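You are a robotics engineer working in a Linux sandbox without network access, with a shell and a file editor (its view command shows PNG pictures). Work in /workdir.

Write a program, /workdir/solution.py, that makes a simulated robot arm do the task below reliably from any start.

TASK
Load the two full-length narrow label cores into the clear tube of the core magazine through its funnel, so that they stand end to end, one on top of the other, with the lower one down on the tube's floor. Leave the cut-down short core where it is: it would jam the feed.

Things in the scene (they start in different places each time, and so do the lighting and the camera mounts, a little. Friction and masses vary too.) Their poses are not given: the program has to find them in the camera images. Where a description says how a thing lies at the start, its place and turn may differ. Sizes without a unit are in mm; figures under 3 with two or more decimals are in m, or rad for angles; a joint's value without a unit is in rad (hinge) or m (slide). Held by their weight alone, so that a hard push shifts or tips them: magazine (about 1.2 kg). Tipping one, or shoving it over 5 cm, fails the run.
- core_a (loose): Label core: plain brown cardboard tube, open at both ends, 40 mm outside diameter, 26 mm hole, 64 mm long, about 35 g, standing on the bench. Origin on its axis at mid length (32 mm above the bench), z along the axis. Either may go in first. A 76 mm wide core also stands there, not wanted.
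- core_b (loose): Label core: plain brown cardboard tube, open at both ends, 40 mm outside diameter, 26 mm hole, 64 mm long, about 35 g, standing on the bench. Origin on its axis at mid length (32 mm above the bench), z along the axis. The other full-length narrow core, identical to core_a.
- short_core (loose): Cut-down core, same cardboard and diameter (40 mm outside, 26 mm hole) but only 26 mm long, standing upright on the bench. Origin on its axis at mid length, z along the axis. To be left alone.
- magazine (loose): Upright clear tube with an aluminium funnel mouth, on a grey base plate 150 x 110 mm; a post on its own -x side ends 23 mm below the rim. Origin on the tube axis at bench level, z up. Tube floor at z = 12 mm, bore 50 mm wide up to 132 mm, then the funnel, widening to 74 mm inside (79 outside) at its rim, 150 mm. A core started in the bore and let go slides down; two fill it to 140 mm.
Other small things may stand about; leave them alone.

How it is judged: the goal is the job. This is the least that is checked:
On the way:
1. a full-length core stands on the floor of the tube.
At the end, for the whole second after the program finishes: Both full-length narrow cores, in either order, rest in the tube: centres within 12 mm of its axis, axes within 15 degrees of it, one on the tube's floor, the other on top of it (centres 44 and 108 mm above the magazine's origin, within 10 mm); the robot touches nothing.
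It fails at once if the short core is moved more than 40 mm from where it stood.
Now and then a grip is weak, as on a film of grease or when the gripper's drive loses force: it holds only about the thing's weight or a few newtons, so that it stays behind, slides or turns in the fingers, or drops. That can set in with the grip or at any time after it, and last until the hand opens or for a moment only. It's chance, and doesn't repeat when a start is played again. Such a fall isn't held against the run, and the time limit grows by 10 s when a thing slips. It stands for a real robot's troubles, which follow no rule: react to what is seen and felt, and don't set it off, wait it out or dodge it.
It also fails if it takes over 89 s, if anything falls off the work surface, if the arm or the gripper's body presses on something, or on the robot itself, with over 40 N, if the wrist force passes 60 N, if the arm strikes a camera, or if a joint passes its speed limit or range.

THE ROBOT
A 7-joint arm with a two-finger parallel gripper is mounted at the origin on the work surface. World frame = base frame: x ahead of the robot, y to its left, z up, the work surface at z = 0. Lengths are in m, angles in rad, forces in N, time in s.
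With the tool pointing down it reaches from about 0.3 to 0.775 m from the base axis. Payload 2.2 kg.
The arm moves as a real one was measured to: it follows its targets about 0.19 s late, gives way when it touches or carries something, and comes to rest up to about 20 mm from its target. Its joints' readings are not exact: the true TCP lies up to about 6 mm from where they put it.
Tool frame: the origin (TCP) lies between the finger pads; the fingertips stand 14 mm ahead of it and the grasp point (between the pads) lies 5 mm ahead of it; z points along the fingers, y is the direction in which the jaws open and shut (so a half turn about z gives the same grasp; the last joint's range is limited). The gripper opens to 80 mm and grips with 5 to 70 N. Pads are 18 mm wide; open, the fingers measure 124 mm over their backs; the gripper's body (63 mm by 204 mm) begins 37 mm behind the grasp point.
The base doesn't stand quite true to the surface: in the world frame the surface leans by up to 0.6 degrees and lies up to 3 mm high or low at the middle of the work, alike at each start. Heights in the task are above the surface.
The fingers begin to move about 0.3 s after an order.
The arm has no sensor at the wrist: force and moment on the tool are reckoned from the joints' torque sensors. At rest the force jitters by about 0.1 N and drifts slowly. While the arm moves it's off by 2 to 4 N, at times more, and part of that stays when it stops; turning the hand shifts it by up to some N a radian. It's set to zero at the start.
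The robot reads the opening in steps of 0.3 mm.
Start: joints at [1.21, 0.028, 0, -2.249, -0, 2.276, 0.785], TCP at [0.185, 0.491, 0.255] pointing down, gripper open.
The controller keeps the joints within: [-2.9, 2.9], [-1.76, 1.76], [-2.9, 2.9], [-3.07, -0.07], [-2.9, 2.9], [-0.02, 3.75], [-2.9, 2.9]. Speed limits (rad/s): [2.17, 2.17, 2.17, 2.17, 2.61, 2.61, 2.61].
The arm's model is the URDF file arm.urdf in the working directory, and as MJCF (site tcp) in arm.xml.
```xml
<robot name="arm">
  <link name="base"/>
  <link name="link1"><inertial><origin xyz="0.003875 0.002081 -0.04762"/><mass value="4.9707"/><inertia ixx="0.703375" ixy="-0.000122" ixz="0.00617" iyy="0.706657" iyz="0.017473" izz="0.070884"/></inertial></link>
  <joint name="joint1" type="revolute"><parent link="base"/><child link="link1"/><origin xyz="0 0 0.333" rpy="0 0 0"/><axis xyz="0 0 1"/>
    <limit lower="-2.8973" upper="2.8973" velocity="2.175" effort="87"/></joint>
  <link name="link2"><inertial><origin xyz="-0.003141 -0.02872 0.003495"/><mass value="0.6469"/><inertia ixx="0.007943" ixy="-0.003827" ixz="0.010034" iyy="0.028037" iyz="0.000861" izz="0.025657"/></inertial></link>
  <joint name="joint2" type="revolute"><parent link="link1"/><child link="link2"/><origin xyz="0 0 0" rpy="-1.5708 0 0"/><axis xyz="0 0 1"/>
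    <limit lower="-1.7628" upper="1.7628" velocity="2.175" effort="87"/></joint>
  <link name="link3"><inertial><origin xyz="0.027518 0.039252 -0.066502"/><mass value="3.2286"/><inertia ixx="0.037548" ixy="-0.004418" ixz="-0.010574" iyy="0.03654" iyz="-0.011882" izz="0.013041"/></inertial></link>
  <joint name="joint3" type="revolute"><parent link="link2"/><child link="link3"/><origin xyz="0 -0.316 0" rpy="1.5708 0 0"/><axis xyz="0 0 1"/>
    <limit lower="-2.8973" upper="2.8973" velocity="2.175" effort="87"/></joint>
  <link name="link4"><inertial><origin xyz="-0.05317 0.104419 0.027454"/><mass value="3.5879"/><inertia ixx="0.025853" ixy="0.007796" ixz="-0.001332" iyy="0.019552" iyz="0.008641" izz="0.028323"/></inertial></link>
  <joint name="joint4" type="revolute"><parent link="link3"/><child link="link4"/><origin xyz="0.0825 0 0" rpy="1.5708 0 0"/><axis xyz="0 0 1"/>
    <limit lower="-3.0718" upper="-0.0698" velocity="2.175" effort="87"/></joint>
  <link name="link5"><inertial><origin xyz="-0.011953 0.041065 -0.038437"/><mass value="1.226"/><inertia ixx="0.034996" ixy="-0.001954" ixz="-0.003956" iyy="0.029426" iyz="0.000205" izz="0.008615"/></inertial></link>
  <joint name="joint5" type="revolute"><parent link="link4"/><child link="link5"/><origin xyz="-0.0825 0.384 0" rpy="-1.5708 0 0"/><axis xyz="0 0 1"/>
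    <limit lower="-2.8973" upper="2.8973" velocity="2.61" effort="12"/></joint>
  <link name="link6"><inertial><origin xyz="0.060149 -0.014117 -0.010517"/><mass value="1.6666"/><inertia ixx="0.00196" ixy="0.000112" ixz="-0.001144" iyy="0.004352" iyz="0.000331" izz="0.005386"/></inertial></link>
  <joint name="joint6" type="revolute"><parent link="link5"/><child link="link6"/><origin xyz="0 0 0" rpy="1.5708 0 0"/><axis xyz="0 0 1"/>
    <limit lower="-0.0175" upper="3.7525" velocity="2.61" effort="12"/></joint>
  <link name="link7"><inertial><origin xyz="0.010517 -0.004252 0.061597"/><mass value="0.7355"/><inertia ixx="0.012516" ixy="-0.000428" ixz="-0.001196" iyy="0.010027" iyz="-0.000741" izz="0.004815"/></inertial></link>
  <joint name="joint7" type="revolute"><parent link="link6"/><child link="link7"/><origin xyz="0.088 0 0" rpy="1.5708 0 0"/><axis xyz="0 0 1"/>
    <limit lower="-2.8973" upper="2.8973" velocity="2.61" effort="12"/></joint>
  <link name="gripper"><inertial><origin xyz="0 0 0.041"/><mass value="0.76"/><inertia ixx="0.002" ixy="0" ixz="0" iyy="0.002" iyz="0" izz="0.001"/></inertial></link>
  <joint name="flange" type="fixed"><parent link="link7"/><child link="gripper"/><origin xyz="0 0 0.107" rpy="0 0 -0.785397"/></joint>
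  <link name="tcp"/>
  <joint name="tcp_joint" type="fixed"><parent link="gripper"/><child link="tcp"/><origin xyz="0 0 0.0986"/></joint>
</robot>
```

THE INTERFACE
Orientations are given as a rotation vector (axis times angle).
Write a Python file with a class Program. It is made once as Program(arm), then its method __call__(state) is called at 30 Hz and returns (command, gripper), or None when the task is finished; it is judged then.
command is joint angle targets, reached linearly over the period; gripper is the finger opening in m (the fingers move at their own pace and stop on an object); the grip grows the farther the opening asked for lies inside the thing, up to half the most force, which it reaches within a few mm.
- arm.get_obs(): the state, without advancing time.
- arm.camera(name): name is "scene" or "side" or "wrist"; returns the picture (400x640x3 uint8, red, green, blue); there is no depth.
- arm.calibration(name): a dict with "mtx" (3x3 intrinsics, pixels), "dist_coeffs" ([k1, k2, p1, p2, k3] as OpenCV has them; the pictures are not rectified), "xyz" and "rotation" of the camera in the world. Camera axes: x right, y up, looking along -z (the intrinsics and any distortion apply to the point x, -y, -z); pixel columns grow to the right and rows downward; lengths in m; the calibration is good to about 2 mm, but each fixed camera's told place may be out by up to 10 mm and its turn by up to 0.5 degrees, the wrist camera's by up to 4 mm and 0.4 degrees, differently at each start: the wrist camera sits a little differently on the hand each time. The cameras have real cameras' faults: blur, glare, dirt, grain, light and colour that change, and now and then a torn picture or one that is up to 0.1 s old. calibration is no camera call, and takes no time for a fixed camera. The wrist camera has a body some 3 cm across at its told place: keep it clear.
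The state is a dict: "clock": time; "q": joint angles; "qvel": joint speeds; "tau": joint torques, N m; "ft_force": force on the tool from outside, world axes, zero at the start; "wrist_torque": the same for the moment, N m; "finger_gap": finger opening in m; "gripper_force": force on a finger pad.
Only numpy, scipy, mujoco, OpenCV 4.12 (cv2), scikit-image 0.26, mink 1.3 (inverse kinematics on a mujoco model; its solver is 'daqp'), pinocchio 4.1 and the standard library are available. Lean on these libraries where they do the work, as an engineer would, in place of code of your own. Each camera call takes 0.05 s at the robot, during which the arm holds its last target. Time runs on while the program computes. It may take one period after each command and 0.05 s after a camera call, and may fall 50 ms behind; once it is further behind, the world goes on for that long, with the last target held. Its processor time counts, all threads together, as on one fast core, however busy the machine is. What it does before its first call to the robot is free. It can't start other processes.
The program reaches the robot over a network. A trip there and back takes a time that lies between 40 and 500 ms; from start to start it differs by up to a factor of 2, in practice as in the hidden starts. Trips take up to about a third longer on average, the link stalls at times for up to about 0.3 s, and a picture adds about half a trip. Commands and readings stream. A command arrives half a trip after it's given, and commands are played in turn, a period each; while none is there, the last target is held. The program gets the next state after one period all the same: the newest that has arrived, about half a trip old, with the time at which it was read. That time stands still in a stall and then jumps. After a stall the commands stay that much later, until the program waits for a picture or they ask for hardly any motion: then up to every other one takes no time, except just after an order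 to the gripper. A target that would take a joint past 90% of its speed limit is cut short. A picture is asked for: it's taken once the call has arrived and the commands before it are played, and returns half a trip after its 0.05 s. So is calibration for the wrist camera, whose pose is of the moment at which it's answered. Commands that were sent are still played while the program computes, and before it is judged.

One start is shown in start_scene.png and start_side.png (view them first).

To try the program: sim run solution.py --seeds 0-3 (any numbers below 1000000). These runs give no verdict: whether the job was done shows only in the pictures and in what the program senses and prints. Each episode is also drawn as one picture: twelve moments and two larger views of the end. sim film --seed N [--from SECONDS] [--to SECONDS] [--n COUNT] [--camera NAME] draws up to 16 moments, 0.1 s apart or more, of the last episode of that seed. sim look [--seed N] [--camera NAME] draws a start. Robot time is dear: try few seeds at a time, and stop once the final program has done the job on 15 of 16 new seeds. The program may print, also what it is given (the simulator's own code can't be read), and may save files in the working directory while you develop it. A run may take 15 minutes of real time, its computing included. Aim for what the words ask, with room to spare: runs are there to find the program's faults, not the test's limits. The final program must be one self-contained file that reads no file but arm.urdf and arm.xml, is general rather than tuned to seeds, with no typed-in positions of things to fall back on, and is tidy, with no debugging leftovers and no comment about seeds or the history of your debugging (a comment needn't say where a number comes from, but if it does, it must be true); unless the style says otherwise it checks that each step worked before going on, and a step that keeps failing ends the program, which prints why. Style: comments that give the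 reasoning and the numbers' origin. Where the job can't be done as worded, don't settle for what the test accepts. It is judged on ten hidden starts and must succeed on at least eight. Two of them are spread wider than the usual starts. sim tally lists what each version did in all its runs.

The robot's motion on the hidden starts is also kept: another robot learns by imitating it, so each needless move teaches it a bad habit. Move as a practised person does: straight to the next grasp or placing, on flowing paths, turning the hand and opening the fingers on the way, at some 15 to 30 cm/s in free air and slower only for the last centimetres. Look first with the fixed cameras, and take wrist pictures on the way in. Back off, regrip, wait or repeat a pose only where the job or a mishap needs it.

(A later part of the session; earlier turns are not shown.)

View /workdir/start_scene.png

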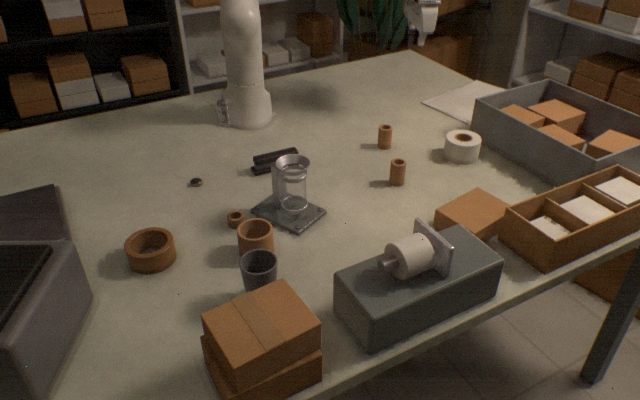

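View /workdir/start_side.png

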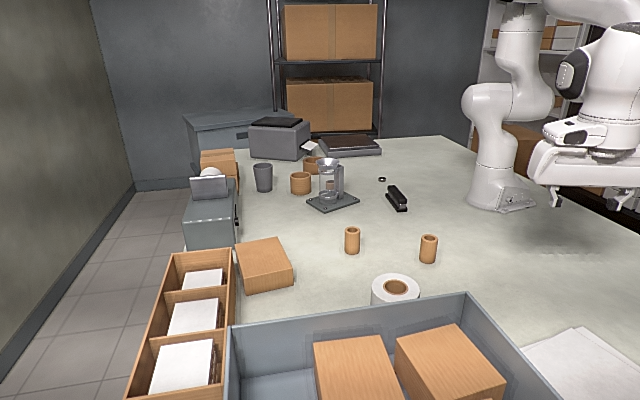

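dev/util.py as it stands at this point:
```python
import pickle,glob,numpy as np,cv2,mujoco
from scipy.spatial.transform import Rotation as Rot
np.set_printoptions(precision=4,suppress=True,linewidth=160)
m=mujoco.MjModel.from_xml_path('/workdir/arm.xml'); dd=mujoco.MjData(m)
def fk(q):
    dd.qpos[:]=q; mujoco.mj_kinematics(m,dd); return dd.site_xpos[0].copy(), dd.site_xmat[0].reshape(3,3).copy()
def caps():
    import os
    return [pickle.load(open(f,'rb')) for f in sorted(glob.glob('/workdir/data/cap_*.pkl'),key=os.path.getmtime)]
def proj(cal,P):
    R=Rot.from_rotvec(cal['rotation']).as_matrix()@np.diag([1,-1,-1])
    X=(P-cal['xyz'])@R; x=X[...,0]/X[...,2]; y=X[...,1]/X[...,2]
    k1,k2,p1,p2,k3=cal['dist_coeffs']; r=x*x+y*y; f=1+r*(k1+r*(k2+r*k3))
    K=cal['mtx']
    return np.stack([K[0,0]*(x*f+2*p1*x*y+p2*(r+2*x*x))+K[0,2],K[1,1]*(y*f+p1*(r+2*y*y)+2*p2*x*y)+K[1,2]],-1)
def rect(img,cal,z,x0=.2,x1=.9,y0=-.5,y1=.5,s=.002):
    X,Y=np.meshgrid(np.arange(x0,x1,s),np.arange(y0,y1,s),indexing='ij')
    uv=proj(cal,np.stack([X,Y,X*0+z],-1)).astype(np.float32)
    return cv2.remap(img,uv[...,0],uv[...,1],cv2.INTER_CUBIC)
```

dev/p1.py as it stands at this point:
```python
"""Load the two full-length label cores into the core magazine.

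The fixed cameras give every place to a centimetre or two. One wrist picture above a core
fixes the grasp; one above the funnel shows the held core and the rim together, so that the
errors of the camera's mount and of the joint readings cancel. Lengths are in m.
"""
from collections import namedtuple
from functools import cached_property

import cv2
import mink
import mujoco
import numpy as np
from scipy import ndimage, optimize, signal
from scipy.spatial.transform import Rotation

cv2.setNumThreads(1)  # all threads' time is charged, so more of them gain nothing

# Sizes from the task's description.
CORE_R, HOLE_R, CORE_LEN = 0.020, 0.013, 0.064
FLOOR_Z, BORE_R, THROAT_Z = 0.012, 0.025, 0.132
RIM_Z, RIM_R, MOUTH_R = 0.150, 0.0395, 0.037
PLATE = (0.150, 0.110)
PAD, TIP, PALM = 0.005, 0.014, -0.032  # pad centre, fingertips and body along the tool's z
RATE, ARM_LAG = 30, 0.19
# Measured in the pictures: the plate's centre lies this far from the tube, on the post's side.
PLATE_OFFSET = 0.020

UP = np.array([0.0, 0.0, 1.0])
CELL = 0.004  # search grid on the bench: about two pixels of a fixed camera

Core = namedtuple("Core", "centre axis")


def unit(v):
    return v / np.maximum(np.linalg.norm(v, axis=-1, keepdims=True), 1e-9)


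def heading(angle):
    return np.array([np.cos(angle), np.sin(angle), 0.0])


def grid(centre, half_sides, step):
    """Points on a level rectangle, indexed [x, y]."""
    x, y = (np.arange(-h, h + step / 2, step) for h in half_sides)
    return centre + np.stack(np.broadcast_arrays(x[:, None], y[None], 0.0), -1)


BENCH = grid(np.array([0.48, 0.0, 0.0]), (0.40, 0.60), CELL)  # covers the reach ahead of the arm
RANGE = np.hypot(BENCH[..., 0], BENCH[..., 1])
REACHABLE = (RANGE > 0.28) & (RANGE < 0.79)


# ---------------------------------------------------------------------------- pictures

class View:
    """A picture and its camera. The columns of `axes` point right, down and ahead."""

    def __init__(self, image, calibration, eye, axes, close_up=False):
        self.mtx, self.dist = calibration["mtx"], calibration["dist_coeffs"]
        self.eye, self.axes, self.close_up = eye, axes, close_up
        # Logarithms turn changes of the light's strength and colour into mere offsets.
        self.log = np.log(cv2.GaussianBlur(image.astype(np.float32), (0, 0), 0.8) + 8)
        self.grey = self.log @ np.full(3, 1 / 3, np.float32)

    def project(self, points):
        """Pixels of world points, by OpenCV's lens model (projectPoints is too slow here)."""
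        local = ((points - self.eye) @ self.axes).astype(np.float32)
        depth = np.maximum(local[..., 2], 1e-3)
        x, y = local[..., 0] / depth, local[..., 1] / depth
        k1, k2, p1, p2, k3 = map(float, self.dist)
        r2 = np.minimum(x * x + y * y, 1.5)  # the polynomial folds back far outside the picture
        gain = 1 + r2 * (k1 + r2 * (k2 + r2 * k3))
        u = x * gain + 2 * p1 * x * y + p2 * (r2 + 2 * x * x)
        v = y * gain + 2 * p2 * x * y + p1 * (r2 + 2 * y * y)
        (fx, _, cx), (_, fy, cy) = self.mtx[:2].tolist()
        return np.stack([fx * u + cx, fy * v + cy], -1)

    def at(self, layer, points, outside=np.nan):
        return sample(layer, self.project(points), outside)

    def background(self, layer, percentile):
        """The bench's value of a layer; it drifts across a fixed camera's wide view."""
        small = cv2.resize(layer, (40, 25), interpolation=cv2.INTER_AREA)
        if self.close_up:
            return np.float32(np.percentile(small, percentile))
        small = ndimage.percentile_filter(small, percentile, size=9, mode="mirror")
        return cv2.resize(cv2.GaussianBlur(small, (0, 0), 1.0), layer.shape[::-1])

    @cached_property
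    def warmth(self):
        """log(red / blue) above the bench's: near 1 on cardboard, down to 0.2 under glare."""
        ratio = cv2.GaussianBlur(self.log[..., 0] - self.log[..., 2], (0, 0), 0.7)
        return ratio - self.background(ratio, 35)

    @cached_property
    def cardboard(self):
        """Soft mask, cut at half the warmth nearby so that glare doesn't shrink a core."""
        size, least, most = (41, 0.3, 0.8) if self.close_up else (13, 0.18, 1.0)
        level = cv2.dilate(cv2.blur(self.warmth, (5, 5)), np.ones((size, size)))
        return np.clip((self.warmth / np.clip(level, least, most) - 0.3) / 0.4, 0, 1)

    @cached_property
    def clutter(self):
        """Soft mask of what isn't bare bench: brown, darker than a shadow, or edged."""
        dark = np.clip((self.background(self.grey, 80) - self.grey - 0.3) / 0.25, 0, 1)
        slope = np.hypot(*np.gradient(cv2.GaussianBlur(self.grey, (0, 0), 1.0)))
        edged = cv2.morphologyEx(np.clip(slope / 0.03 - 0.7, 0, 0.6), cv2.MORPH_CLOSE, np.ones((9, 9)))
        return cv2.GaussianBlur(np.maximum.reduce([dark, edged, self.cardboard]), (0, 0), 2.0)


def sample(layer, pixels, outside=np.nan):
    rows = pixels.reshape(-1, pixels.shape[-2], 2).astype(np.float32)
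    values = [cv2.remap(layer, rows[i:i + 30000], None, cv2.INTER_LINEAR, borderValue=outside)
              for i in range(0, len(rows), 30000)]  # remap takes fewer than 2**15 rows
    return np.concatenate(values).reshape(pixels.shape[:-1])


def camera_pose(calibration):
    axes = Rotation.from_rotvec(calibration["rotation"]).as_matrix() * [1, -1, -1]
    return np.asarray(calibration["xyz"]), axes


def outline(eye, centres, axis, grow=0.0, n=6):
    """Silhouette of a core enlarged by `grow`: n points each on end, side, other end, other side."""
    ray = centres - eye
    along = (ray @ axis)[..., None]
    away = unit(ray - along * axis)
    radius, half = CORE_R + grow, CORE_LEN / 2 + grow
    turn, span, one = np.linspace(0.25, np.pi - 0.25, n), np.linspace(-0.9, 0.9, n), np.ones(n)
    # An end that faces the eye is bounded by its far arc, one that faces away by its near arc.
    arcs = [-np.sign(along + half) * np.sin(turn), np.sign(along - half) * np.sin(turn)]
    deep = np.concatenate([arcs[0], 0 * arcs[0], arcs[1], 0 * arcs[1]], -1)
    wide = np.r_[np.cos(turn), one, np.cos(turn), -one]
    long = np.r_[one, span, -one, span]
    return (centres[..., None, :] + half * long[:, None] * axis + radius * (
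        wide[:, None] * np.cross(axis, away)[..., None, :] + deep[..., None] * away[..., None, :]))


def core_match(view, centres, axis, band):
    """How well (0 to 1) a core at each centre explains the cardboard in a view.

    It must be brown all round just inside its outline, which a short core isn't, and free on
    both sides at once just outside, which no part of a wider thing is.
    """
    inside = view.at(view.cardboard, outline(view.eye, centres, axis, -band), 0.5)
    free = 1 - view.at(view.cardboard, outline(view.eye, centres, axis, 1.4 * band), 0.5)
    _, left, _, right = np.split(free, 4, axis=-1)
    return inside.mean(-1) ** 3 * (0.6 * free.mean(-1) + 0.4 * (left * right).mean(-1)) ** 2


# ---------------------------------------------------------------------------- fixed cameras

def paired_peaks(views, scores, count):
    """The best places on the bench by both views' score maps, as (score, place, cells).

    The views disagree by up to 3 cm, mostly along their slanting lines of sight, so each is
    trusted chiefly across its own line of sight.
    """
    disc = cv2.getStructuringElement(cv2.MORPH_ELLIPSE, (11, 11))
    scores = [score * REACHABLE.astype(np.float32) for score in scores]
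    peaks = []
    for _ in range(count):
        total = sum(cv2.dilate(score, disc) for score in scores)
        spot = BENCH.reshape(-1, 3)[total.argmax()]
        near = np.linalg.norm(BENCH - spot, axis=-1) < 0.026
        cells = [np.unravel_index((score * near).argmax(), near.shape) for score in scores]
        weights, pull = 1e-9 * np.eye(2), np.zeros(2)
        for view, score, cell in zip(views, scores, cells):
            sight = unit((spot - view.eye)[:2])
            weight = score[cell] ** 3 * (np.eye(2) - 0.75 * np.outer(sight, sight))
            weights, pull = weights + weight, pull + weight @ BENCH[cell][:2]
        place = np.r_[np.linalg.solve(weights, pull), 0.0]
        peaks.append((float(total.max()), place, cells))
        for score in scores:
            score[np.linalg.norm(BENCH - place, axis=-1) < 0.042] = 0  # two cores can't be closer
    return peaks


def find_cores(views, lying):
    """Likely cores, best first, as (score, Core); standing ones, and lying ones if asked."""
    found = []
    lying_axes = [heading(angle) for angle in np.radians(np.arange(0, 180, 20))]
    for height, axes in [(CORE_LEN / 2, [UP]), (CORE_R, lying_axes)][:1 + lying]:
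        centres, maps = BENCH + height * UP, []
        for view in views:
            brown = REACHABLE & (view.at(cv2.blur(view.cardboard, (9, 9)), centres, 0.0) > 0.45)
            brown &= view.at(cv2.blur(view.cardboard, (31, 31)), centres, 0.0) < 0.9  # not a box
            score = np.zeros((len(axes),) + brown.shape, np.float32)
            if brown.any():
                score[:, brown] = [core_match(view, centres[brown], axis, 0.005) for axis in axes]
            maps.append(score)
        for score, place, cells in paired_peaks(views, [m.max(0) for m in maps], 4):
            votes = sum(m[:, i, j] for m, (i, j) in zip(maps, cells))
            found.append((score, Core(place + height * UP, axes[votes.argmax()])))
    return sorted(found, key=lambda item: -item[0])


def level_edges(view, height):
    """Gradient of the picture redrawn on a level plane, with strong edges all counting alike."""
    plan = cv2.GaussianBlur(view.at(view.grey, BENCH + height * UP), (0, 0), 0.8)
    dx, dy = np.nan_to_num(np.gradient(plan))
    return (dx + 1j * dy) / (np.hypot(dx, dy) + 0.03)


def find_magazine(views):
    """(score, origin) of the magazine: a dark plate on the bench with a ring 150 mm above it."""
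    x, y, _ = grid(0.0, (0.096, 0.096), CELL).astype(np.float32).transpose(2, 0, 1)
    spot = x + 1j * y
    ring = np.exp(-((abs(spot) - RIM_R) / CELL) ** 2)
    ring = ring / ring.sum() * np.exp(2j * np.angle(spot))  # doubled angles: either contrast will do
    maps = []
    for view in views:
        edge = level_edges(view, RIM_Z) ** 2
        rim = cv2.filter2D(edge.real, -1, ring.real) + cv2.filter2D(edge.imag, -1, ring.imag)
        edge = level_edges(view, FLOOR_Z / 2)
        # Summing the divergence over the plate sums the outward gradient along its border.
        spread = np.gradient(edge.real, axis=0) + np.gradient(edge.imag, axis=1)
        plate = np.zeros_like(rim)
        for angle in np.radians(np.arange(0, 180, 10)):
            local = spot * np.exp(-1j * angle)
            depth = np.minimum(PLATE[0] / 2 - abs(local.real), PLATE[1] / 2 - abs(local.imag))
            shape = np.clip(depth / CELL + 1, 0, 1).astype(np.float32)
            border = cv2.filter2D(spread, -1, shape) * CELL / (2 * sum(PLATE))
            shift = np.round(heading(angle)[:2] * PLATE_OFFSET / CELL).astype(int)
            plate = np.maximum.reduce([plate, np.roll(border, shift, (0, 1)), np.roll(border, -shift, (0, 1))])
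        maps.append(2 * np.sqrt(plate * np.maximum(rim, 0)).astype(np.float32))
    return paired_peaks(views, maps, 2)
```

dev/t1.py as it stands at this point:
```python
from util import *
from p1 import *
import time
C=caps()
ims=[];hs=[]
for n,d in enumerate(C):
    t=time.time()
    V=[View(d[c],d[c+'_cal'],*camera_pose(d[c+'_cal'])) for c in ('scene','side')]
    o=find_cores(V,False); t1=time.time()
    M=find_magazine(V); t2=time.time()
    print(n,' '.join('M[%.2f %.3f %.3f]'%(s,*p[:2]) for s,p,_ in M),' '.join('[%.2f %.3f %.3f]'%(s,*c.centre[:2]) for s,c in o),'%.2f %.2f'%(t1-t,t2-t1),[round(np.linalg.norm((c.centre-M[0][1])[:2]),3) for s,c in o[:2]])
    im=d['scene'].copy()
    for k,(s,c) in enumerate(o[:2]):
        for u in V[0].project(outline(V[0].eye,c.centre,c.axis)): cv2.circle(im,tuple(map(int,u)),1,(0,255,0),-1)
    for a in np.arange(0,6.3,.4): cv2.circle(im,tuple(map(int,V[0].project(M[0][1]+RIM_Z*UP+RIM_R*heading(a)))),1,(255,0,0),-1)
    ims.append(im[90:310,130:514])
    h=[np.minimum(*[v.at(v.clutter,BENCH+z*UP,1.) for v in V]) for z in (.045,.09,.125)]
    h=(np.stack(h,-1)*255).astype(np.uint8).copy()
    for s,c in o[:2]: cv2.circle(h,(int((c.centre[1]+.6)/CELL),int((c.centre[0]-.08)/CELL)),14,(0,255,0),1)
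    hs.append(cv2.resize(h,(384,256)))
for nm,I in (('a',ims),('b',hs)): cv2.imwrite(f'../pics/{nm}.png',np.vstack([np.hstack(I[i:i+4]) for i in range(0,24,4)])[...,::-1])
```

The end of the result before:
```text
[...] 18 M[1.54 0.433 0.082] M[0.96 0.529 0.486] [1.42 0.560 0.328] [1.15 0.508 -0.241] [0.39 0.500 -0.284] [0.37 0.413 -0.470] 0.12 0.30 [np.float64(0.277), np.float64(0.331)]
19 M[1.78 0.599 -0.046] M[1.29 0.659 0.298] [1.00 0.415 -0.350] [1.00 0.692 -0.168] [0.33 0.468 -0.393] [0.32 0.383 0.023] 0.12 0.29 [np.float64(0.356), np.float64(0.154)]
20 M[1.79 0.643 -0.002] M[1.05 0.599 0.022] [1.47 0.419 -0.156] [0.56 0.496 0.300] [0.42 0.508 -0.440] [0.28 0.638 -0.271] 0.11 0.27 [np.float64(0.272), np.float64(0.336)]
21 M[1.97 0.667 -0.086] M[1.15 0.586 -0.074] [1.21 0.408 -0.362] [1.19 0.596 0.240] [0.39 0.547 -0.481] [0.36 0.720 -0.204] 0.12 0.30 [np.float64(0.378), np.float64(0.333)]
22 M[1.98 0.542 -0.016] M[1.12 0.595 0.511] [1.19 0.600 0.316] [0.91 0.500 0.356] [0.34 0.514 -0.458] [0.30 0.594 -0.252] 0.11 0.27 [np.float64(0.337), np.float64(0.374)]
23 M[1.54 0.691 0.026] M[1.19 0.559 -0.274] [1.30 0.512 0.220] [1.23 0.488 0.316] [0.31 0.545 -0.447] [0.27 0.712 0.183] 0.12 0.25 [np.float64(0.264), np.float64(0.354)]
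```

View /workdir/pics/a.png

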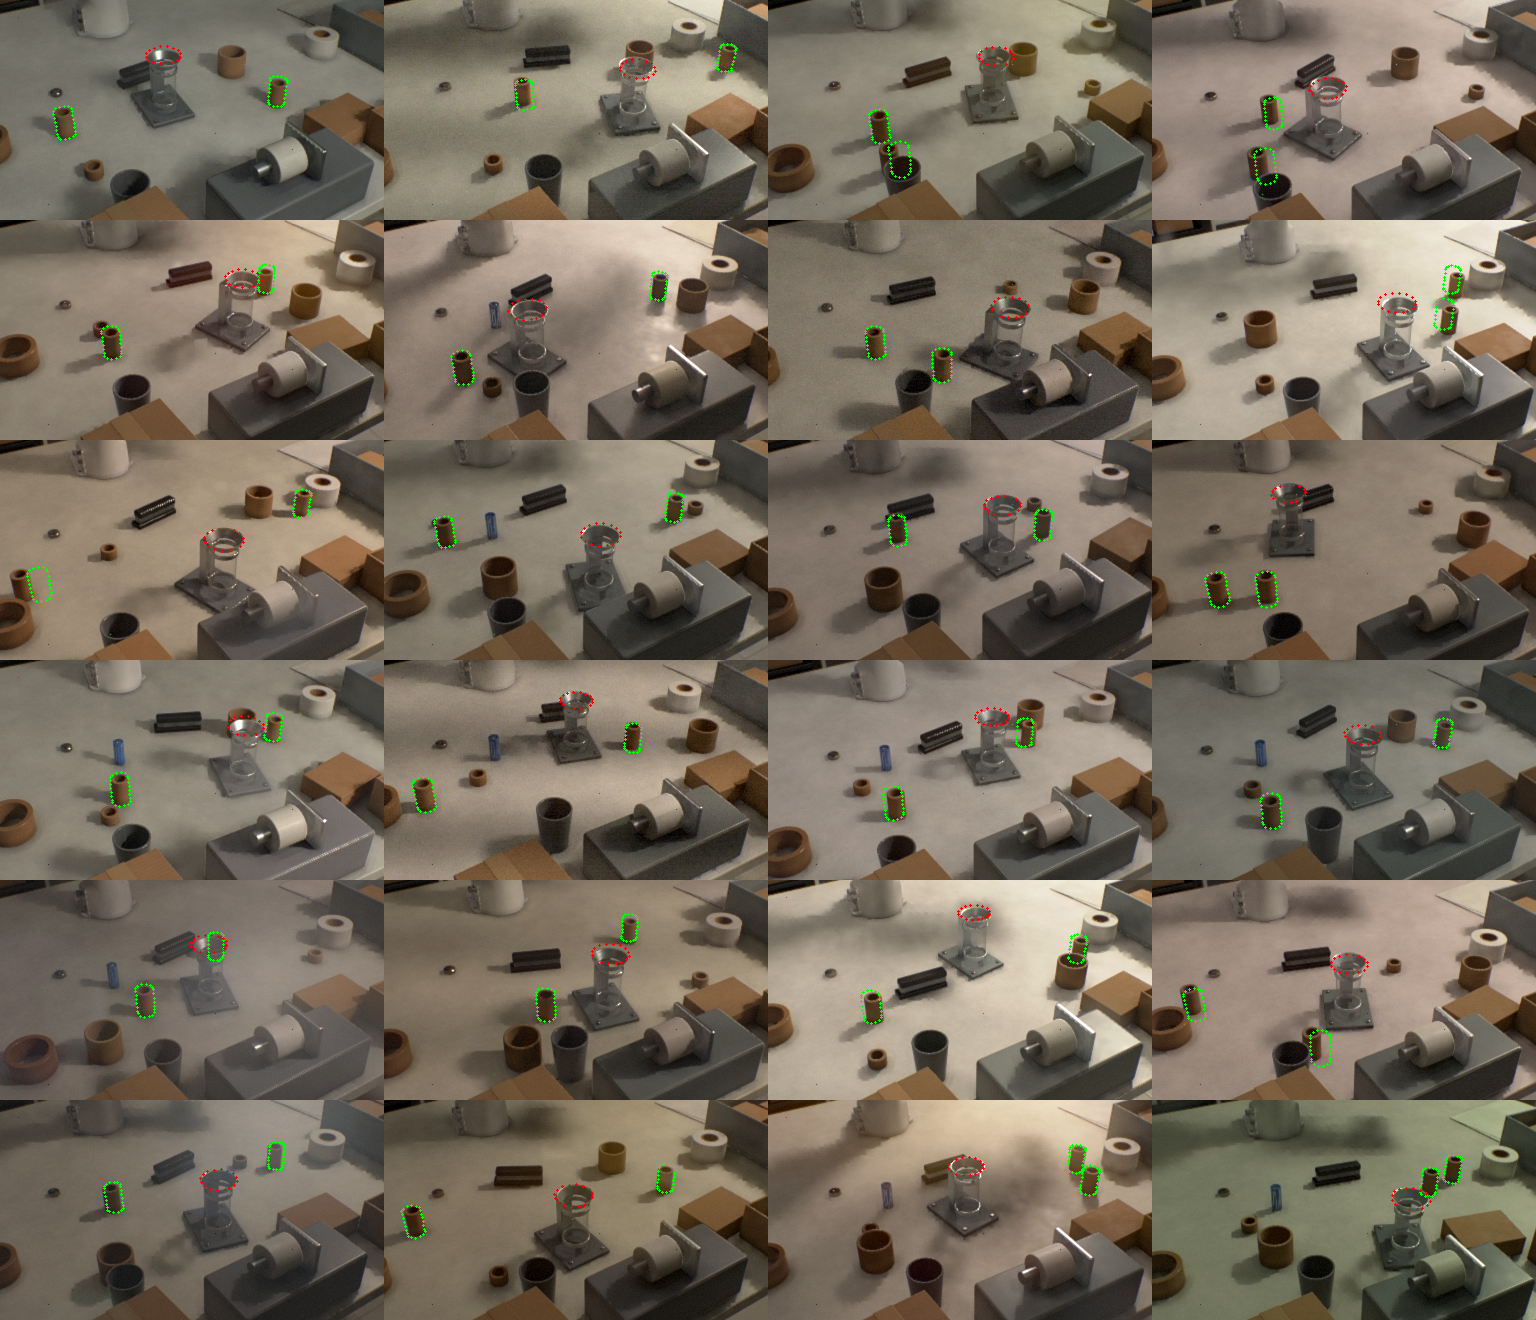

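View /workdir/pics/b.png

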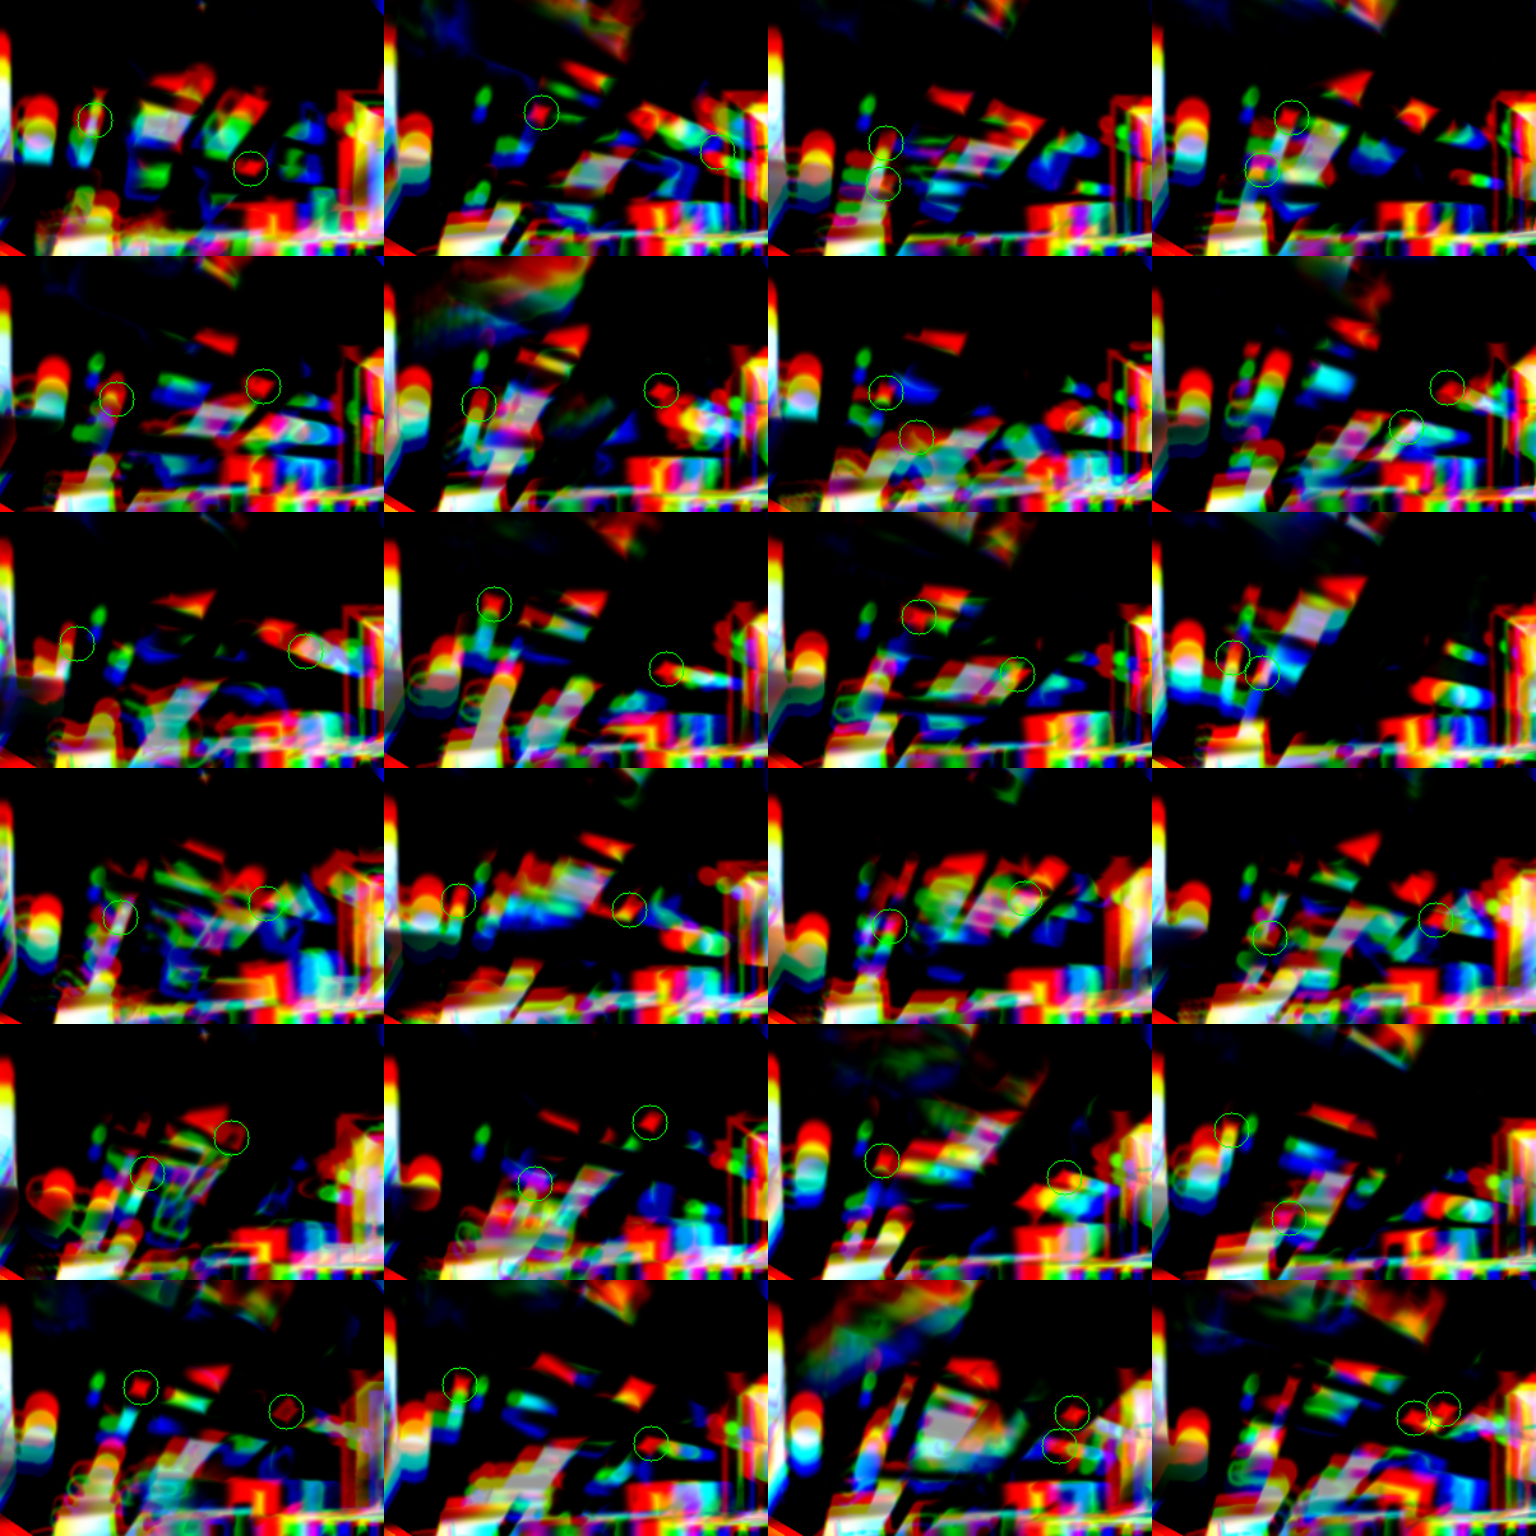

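```bash
cd /workdir/dev; python - <<'E'
s=open('p1.py').read()
a=s.index('def paired_peaks'); b=s.index('def level_edges')
s=s[:a]+'''def paired_peaks(views, maps, height):
    """Places at `height` that the views' score maps support, best first, as (score, place, layer).

    A map is indexed [layer, x, y]. A view's ray may miss its mark by 2 cm (10 mm of place, and
    0.5 degrees over 1.3 m), so two peaks count as one thing if both rays pass that close to it.
    """
    peaks = []
    for view, layers in zip(views, maps):
        score = np.where(REACHABLE, layers.max(0), 0)
        cells = np.argwhere((score == cv2.dilate(score, np.ones((17, 17)))) & (score > 0.08))
        peaks.append([])
        for i, j in sorted(cells, key=lambda cell: -score[tuple(cell)])[:8]:
            spot = BENCH[i, j] + height * UP
            sight = unit(spot - view.eye)
            peaks[-1].append(Peak(score[i, j], spot, np.eye(3) - np.outer(sight, sight), layers[:, i, j]))
    groups = [(peak,) for peak in peaks[0] + peaks[1]] + list(product(*peaks))
    options = []
    for group in groups:
        weights = [peak.score * peak.across[:2, :2] for peak in group]
        pull = sum(weight @ peak.spot[:2] for weight, peak in zip(weights, group))
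        place = np.r_[np.linalg.solve(sum(weights), pull), height]
        if all(np.linalg.norm(peak.across @ (place - peak.spot)) < 0.022 for peak in group):
            options.append((sum(peak.score for peak in group), place, group))
    found, used = [], set()
    for score, place, group in sorted(options, key=lambda option: -option[0]):
        if used.isdisjoint(map(id, group)) and all(apart(place, other) > 0.04 for _, other, _ in found):
            used.update(map(id, group))
            found.append((float(score), place, sum(peak.layers for peak in group).argmax()))
    return found


def hole_match(view, centres):
    """How clearly (0 to 1) a standing core at each centre shows a dark hole in its top."""
    ring = np.array([(CORE_R + HOLE_R) / 2 * heading(angle) for angle in np.radians(np.arange(0, 360, 45))])
    top = centres + CORE_LEN / 2 * UP
    wall = np.sort(view.at(view.grey, top[:, None] + ring, 0.0), -1)[:, 2]
    return np.clip((wall - view.at(view.grey, top[:, None], 0.0)[:, 0]) / 0.12, 0, 1)


def find_cores(views, lying):
    """Likely cores, best first, as (score, Core); standing ones, and lying ones if asked."""
    found = []
    lying_axes = [heading(angle) for angle in np.radians(np.arange(0, 180, 20))]
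    for height, axes in [(CORE_LEN / 2, [UP]), (CORE_R, lying_axes)][:1 + lying]:
        centres, maps = BENCH + height * UP, []
        for view in views:
            brown = REACHABLE & (view.at(cv2.blur(view.cardboard, (9, 9)), centres, 0.0) > 0.45)
            brown &= view.at(cv2.blur(view.cardboard, (31, 31)), centres, 0.0) < 0.9  # not a box
            score = np.zeros((len(axes),) + brown.shape, np.float32)
            if brown.any():
                score[:, brown] = [core_match(view, centres[brown], axis, 0.005) for axis in axes]
                if axes[0] is UP:
                    score[0, brown] *= 0.5 + 0.5 * hole_match(view, centres[brown])
            maps.append(score)
        found += [(score, Core(place, axes[k])) for score, place, k in paired_peaks(views, maps, height)]
    return sorted(found, key=lambda item: -item[0])


'''+s[b:]
s=s.replace('''.astype(np.float32))
    return paired_peaks(views, maps, 2)''','''.astype(np.float32)[None])
    return paired_peaks(views, maps, RIM_Z / 2)''')
s=s.replace('Core = namedtuple("Core", "centre axis")','Core = namedtuple("Core", "centre axis")\nPeak = namedtuple("Peak", "score spot across layers")')
s=s.replace('from functools import cached_property','from functools import cached_property\nfrom itertools import product')
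s=s.replace('def heading(','def apart(a, b):\n    """Distance as seen from above."""\n    return np.linalg.norm((a - b)[..., :2], axis=-1)\n\n\ndef heading(')
s+='''

def height_map(views):
    """Occupancy (0 to 1) by [level, x, y]: where both views show something, all the way down."""
    seen = [np.minimum(*(view.at(view.clutter, BENCH + z * UP, 1.0) for view in views)) for z in LEVELS]
    return np.minimum.accumulate(seen)
'''
s=s.replace('Core = namedtuple','LEVELS = np.arange(0.015, 0.16, 0.02)\n\nCore = namedtuple',1)
open('p1.py','w').write(s)
t=open('t1.py').read()
t=t.replace('for s,p,_ in M)','for s,p,_ in M[:2])').replace('for s,c in o),','for s,c in o[:4]),').replace("M[0][1]+RIM_Z*UP","M[0][1]+RIM_Z/2*UP").replace(",[round(np.linalg.norm((c.centre-M[0][1])[:2]),3) for s,c in o[:2]]","")
t=t.replace("h=[np.minimum(*[v.at(v.clutter,BENCH+z*UP,1.) for v in V]) for z in (.045,.09,.125)]","h=list(height_map(V)[[1,3,5]])")
open('t1.py','w').write(t)
E
OMP_NUM_THREADS=1 python t1.py
```

View /workdir/pics/b.png

```text
0 M[1.71 0.489 -0.064] M[0.72 0.080 0.600] [1.72 0.609 0.188] [0.99 0.460 -0.304] [0.37 0.453 -0.451] [0.28 0.441 0.187] 0.09 0.27
1 M[1.52 0.622 0.087] M[1.16 0.578 0.125] [1.67 0.431 -0.108] [1.00 0.563 0.442] [0.34 0.525 -0.473] [0.17 0.496 -0.440] 0.08 0.27
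2 M[1.81 0.580 0.042] M[1.07 0.547 -0.210] [0.66 0.656 -0.240] [0.44 0.532 -0.232] [0.28 0.541 -0.410] [0.23 0.461 0.208] 0.09 0.26
3 M[1.90 0.583 -0.082] M[1.33 0.557 -0.273] [1.35 0.447 -0.167] [0.96 0.612 -0.263] [0.33 0.454 -0.445] [0.21 0.416 0.231] 0.08 0.24
4 M[1.41 0.612 0.060] M[1.00 0.764 0.064] [1.24 0.491 0.223] [0.31 0.532 -0.236] [0.27 0.473 -0.409] [0.25 0.607 0.251] 0.08 0.23
5 M[1.67 0.578 -0.157] M[1.04 0.571 0.535] [1.08 0.503 0.268] [0.80 0.545 -0.303] [0.35 0.459 -0.476] [0.19 0.570 0.312] 0.07 0.24
6 M[1.43 0.681 0.015] M[0.72 0.612 0.332] [1.52 0.509 -0.230] [0.62 0.652 -0.136] [0.27 0.472 -0.459] [0.25 0.601 0.330] 0.07 0.17
7 M[1.77 0.666 0.018] M[0.83 0.080 0.600] [1.57 0.497 0.326] [1.48 0.621 0.199] [0.23 0.500 -0.442] [0.16 0.444 -0.460] 0.06 0.17
8 M[1.39 0.693 -0.014] M[1.11 0.505 0.403] [0.98 0.487 -0.380] [0.97 0.519 0.361] [0.25 0.467 0.258] [0.21 0.595 -0.415] 0.05 0.16
9 M[1.68 0.709 -0.037] M[1.24 0.563 -0.259] [1.57 0.576 0.286] [0.68 0.371 -0.256] [0.25 0.517 -0.371] [0.21 0.604 -0.229] 0.05 0.20
10 M[1.86 0.615 0.038] M[1.22 0.552 -0.250] [1.79 0.408 -0.124] [1.54 0.589 0.181] [0.28 0.513 -0.438] [0.17 0.336 -0.056] 0.06 0.20
11 M[1.78 0.434 -0.126] M[0.80 0.308 0.596] [1.05 0.587 -0.253] [0.80 0.541 -0.345] [0.31 0.479 -0.458] [0.12 0.532 -0.448] 0.07 0.22
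12 M[1.54 0.615 0.061] M[1.07 0.765 -0.078] [1.09 0.502 0.238] [0.81 0.552 -0.220] [0.32 0.551 -0.434] [0.16 0.510 -0.475] 0.06 0.19
13 M[1.96 0.470 0.032] M[0.75 0.548 0.304] [1.32 0.526 0.169] [0.81 0.501 -0.365] [0.30 0.502 -0.443] [0.26 0.619 0.320] 0.05 0.18
14 M[1.70 0.543 0.061] M[1.14 0.548 -0.251] [1.34 0.579 -0.213] [1.29 0.491 0.208] [0.29 0.612 -0.434] [0.26 0.428 0.280] 0.05 0.17
15 M[1.66 0.614 -0.008] M[1.24 0.540 -0.101] [1.76 0.557 0.291] [0.81 0.616 -0.232] [0.30 0.478 0.232] [0.30 0.476 -0.440] 0.05 0.17
16 M[1.58 0.586 0.011] M[0.67 0.420 -0.600] [0.98 0.440 0.128] [0.98 0.551 -0.140] [0.25 0.635 -0.261] [0.09 0.600 -0.392] 0.05 0.18
17 M[1.90 0.634 0.005] M[1.12 0.572 -0.156] [1.73 0.393 0.233] [0.96 0.584 -0.128] [0.23 0.562 -0.443] [0.15 0.688 -0.216] 0.05 0.17
18 M[1.54 0.433 0.083] M[0.76 0.080 0.600] [1.42 0.562 0.328] [1.15 0.510 -0.237] [0.28 0.426 -0.424] [0.22 0.609 0.241] 0.06 0.18
19 M[1.78 0.600 -0.046] M[1.46 0.662 0.292] [1.00 0.411 -0.355] [1.00 0.690 -0.176] [0.24 0.627 0.292] [0.24 0.464 -0.396] 0.06 0.18
20 M[1.79 0.643 -0.002] M[1.04 0.552 -0.060] [1.47 0.418 -0.158] [0.55 0.496 0.296] [0.29 0.474 -0.438] [0.20 0.644 -0.269] 0.05 0.18
21 M[1.97 0.667 -0.086] M[1.15 0.586 -0.071] [1.21 0.409 -0.358] [1.19 0.595 0.236] [0.33 0.514 -0.474] [0.26 0.420 0.184] 0.08 0.22
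22 M[1.98 0.542 -0.016] M[1.12 0.595 0.505] [1.19 0.600 0.315] [0.91 0.500 0.356] [0.26 0.491 -0.451] [0.25 0.573 -0.246] 0.06 0.17
23 M[1.54 0.692 0.026] M[1.20 0.559 -0.270] [1.30 0.512 0.221] [1.23 0.488 0.316] [0.27 0.540 -0.443] [0.24 0.573 -0.241] 0.06 0.21
```

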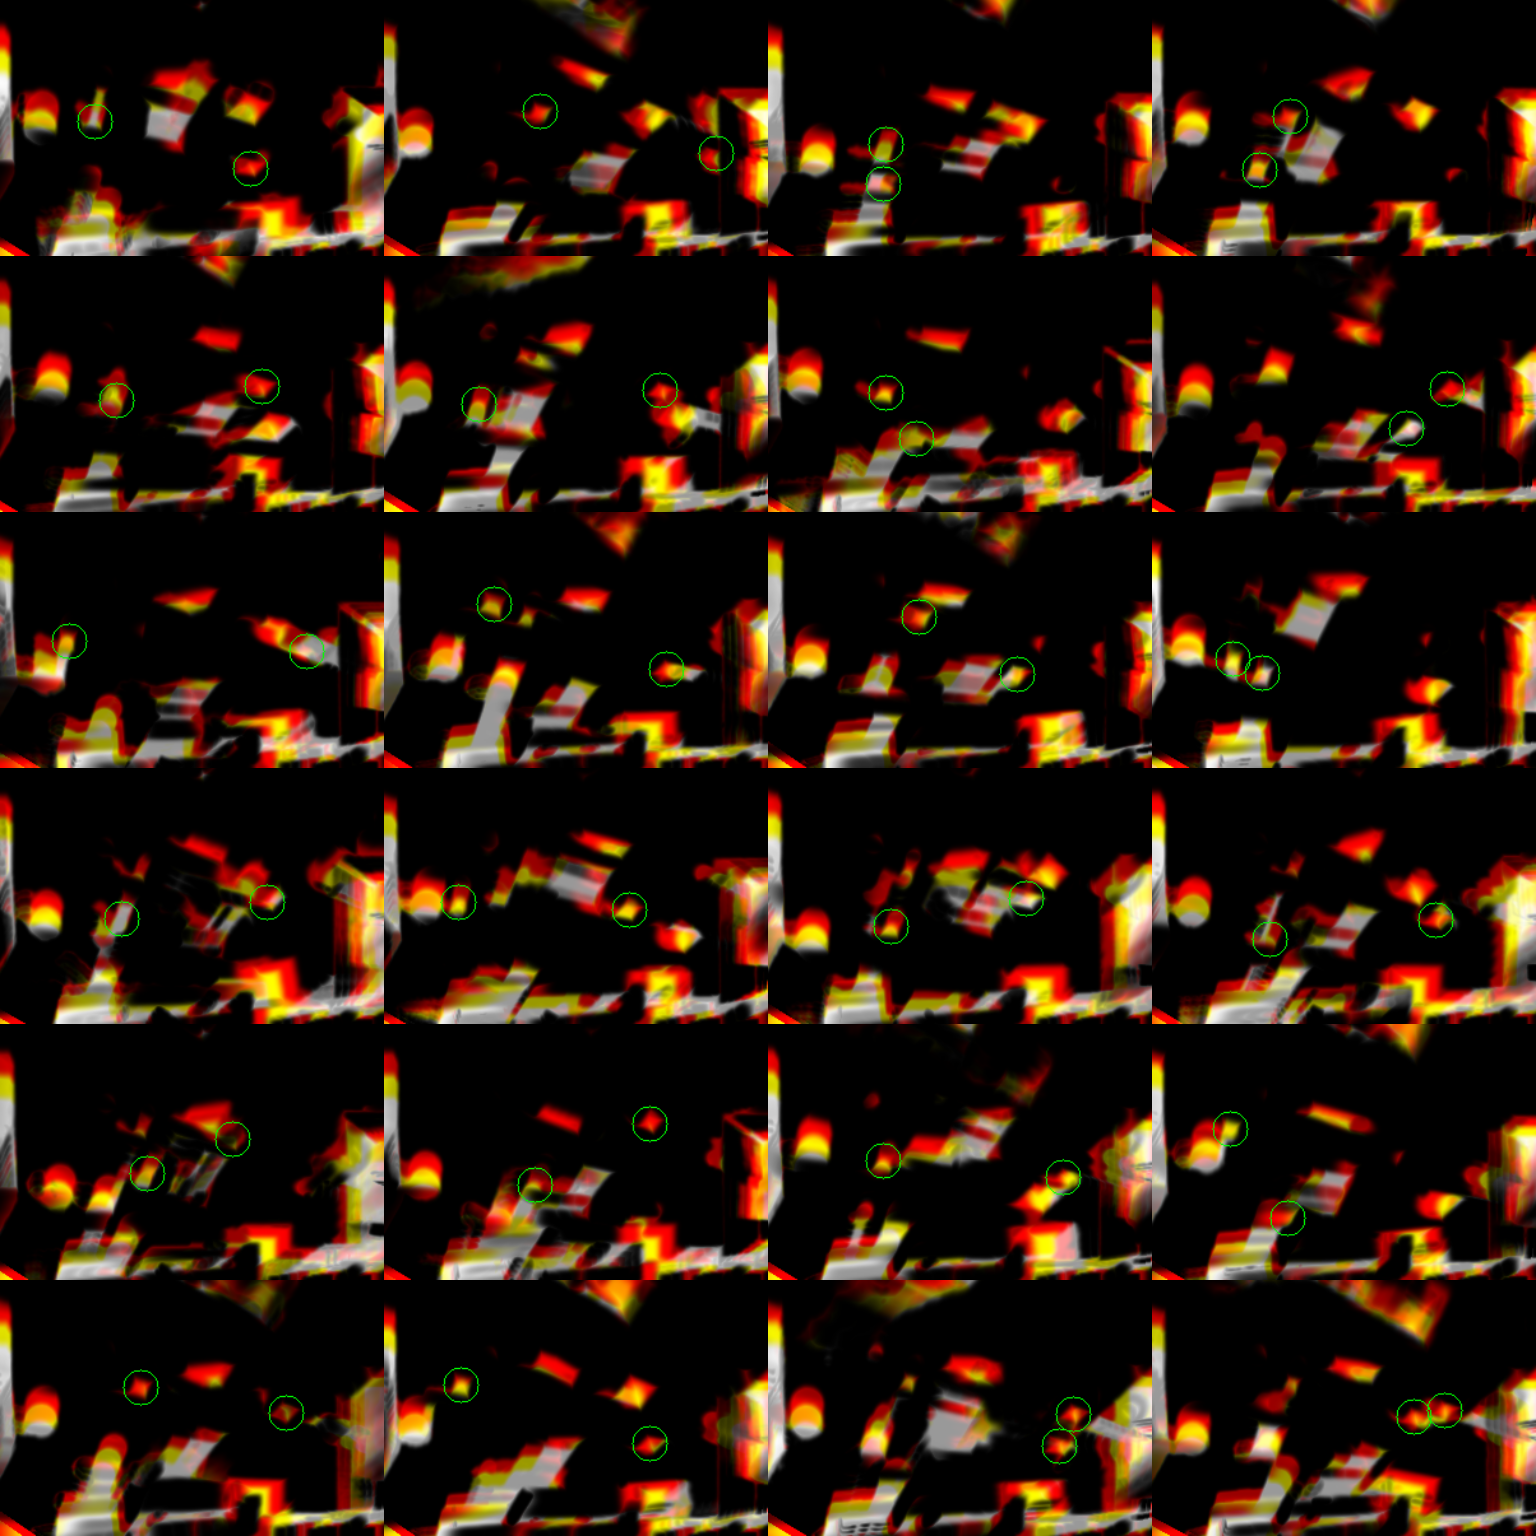

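```bash
cd /workdir/dev; python - <<'E'
from util import *
from p1 import *
C=caps(); ims=[]
for n,p in ((2,(.532,-.232)),(4,(.532,-.236)),(6,(.652,-.136)),(9,(.371,-.256))):
    d=C[n]; v=View(d['scene'],d['scene_cal'],*camera_pose(d['scene_cal'])); c=np.r_[p,.032]
    u=v.project(c).astype(int); o=u-30
    col=[]
    for L in (d['scene'],np.repeat((v.cardboard*255).astype(np.uint8)[...,None],3,2),np.repeat(np.clip(v.warmth*160+60,0,255).astype(np.uint8)[...,None],3,2)):
        im=cv2.resize(L[o[1]:o[1]+60,o[0]:o[0]+60],None,fx=6,fy=6,interpolation=cv2.INTER_NEAREST)
        for g,cl in ((-.005,(0,255,0)),(.007,(255,0,0))):
            for w in v.project(outline(v.eye,c,UP,g)): cv2.circle(im,tuple(((w-o+.5)*6).astype(int).tolist()),2,cl,-1)
        col.append(im)
    ims.append(np.vstack(col))
cv2.imwrite('../pics/a.png',np.hstack(ims)[...,::-1])
E
```

View /workdir/pics/a.png

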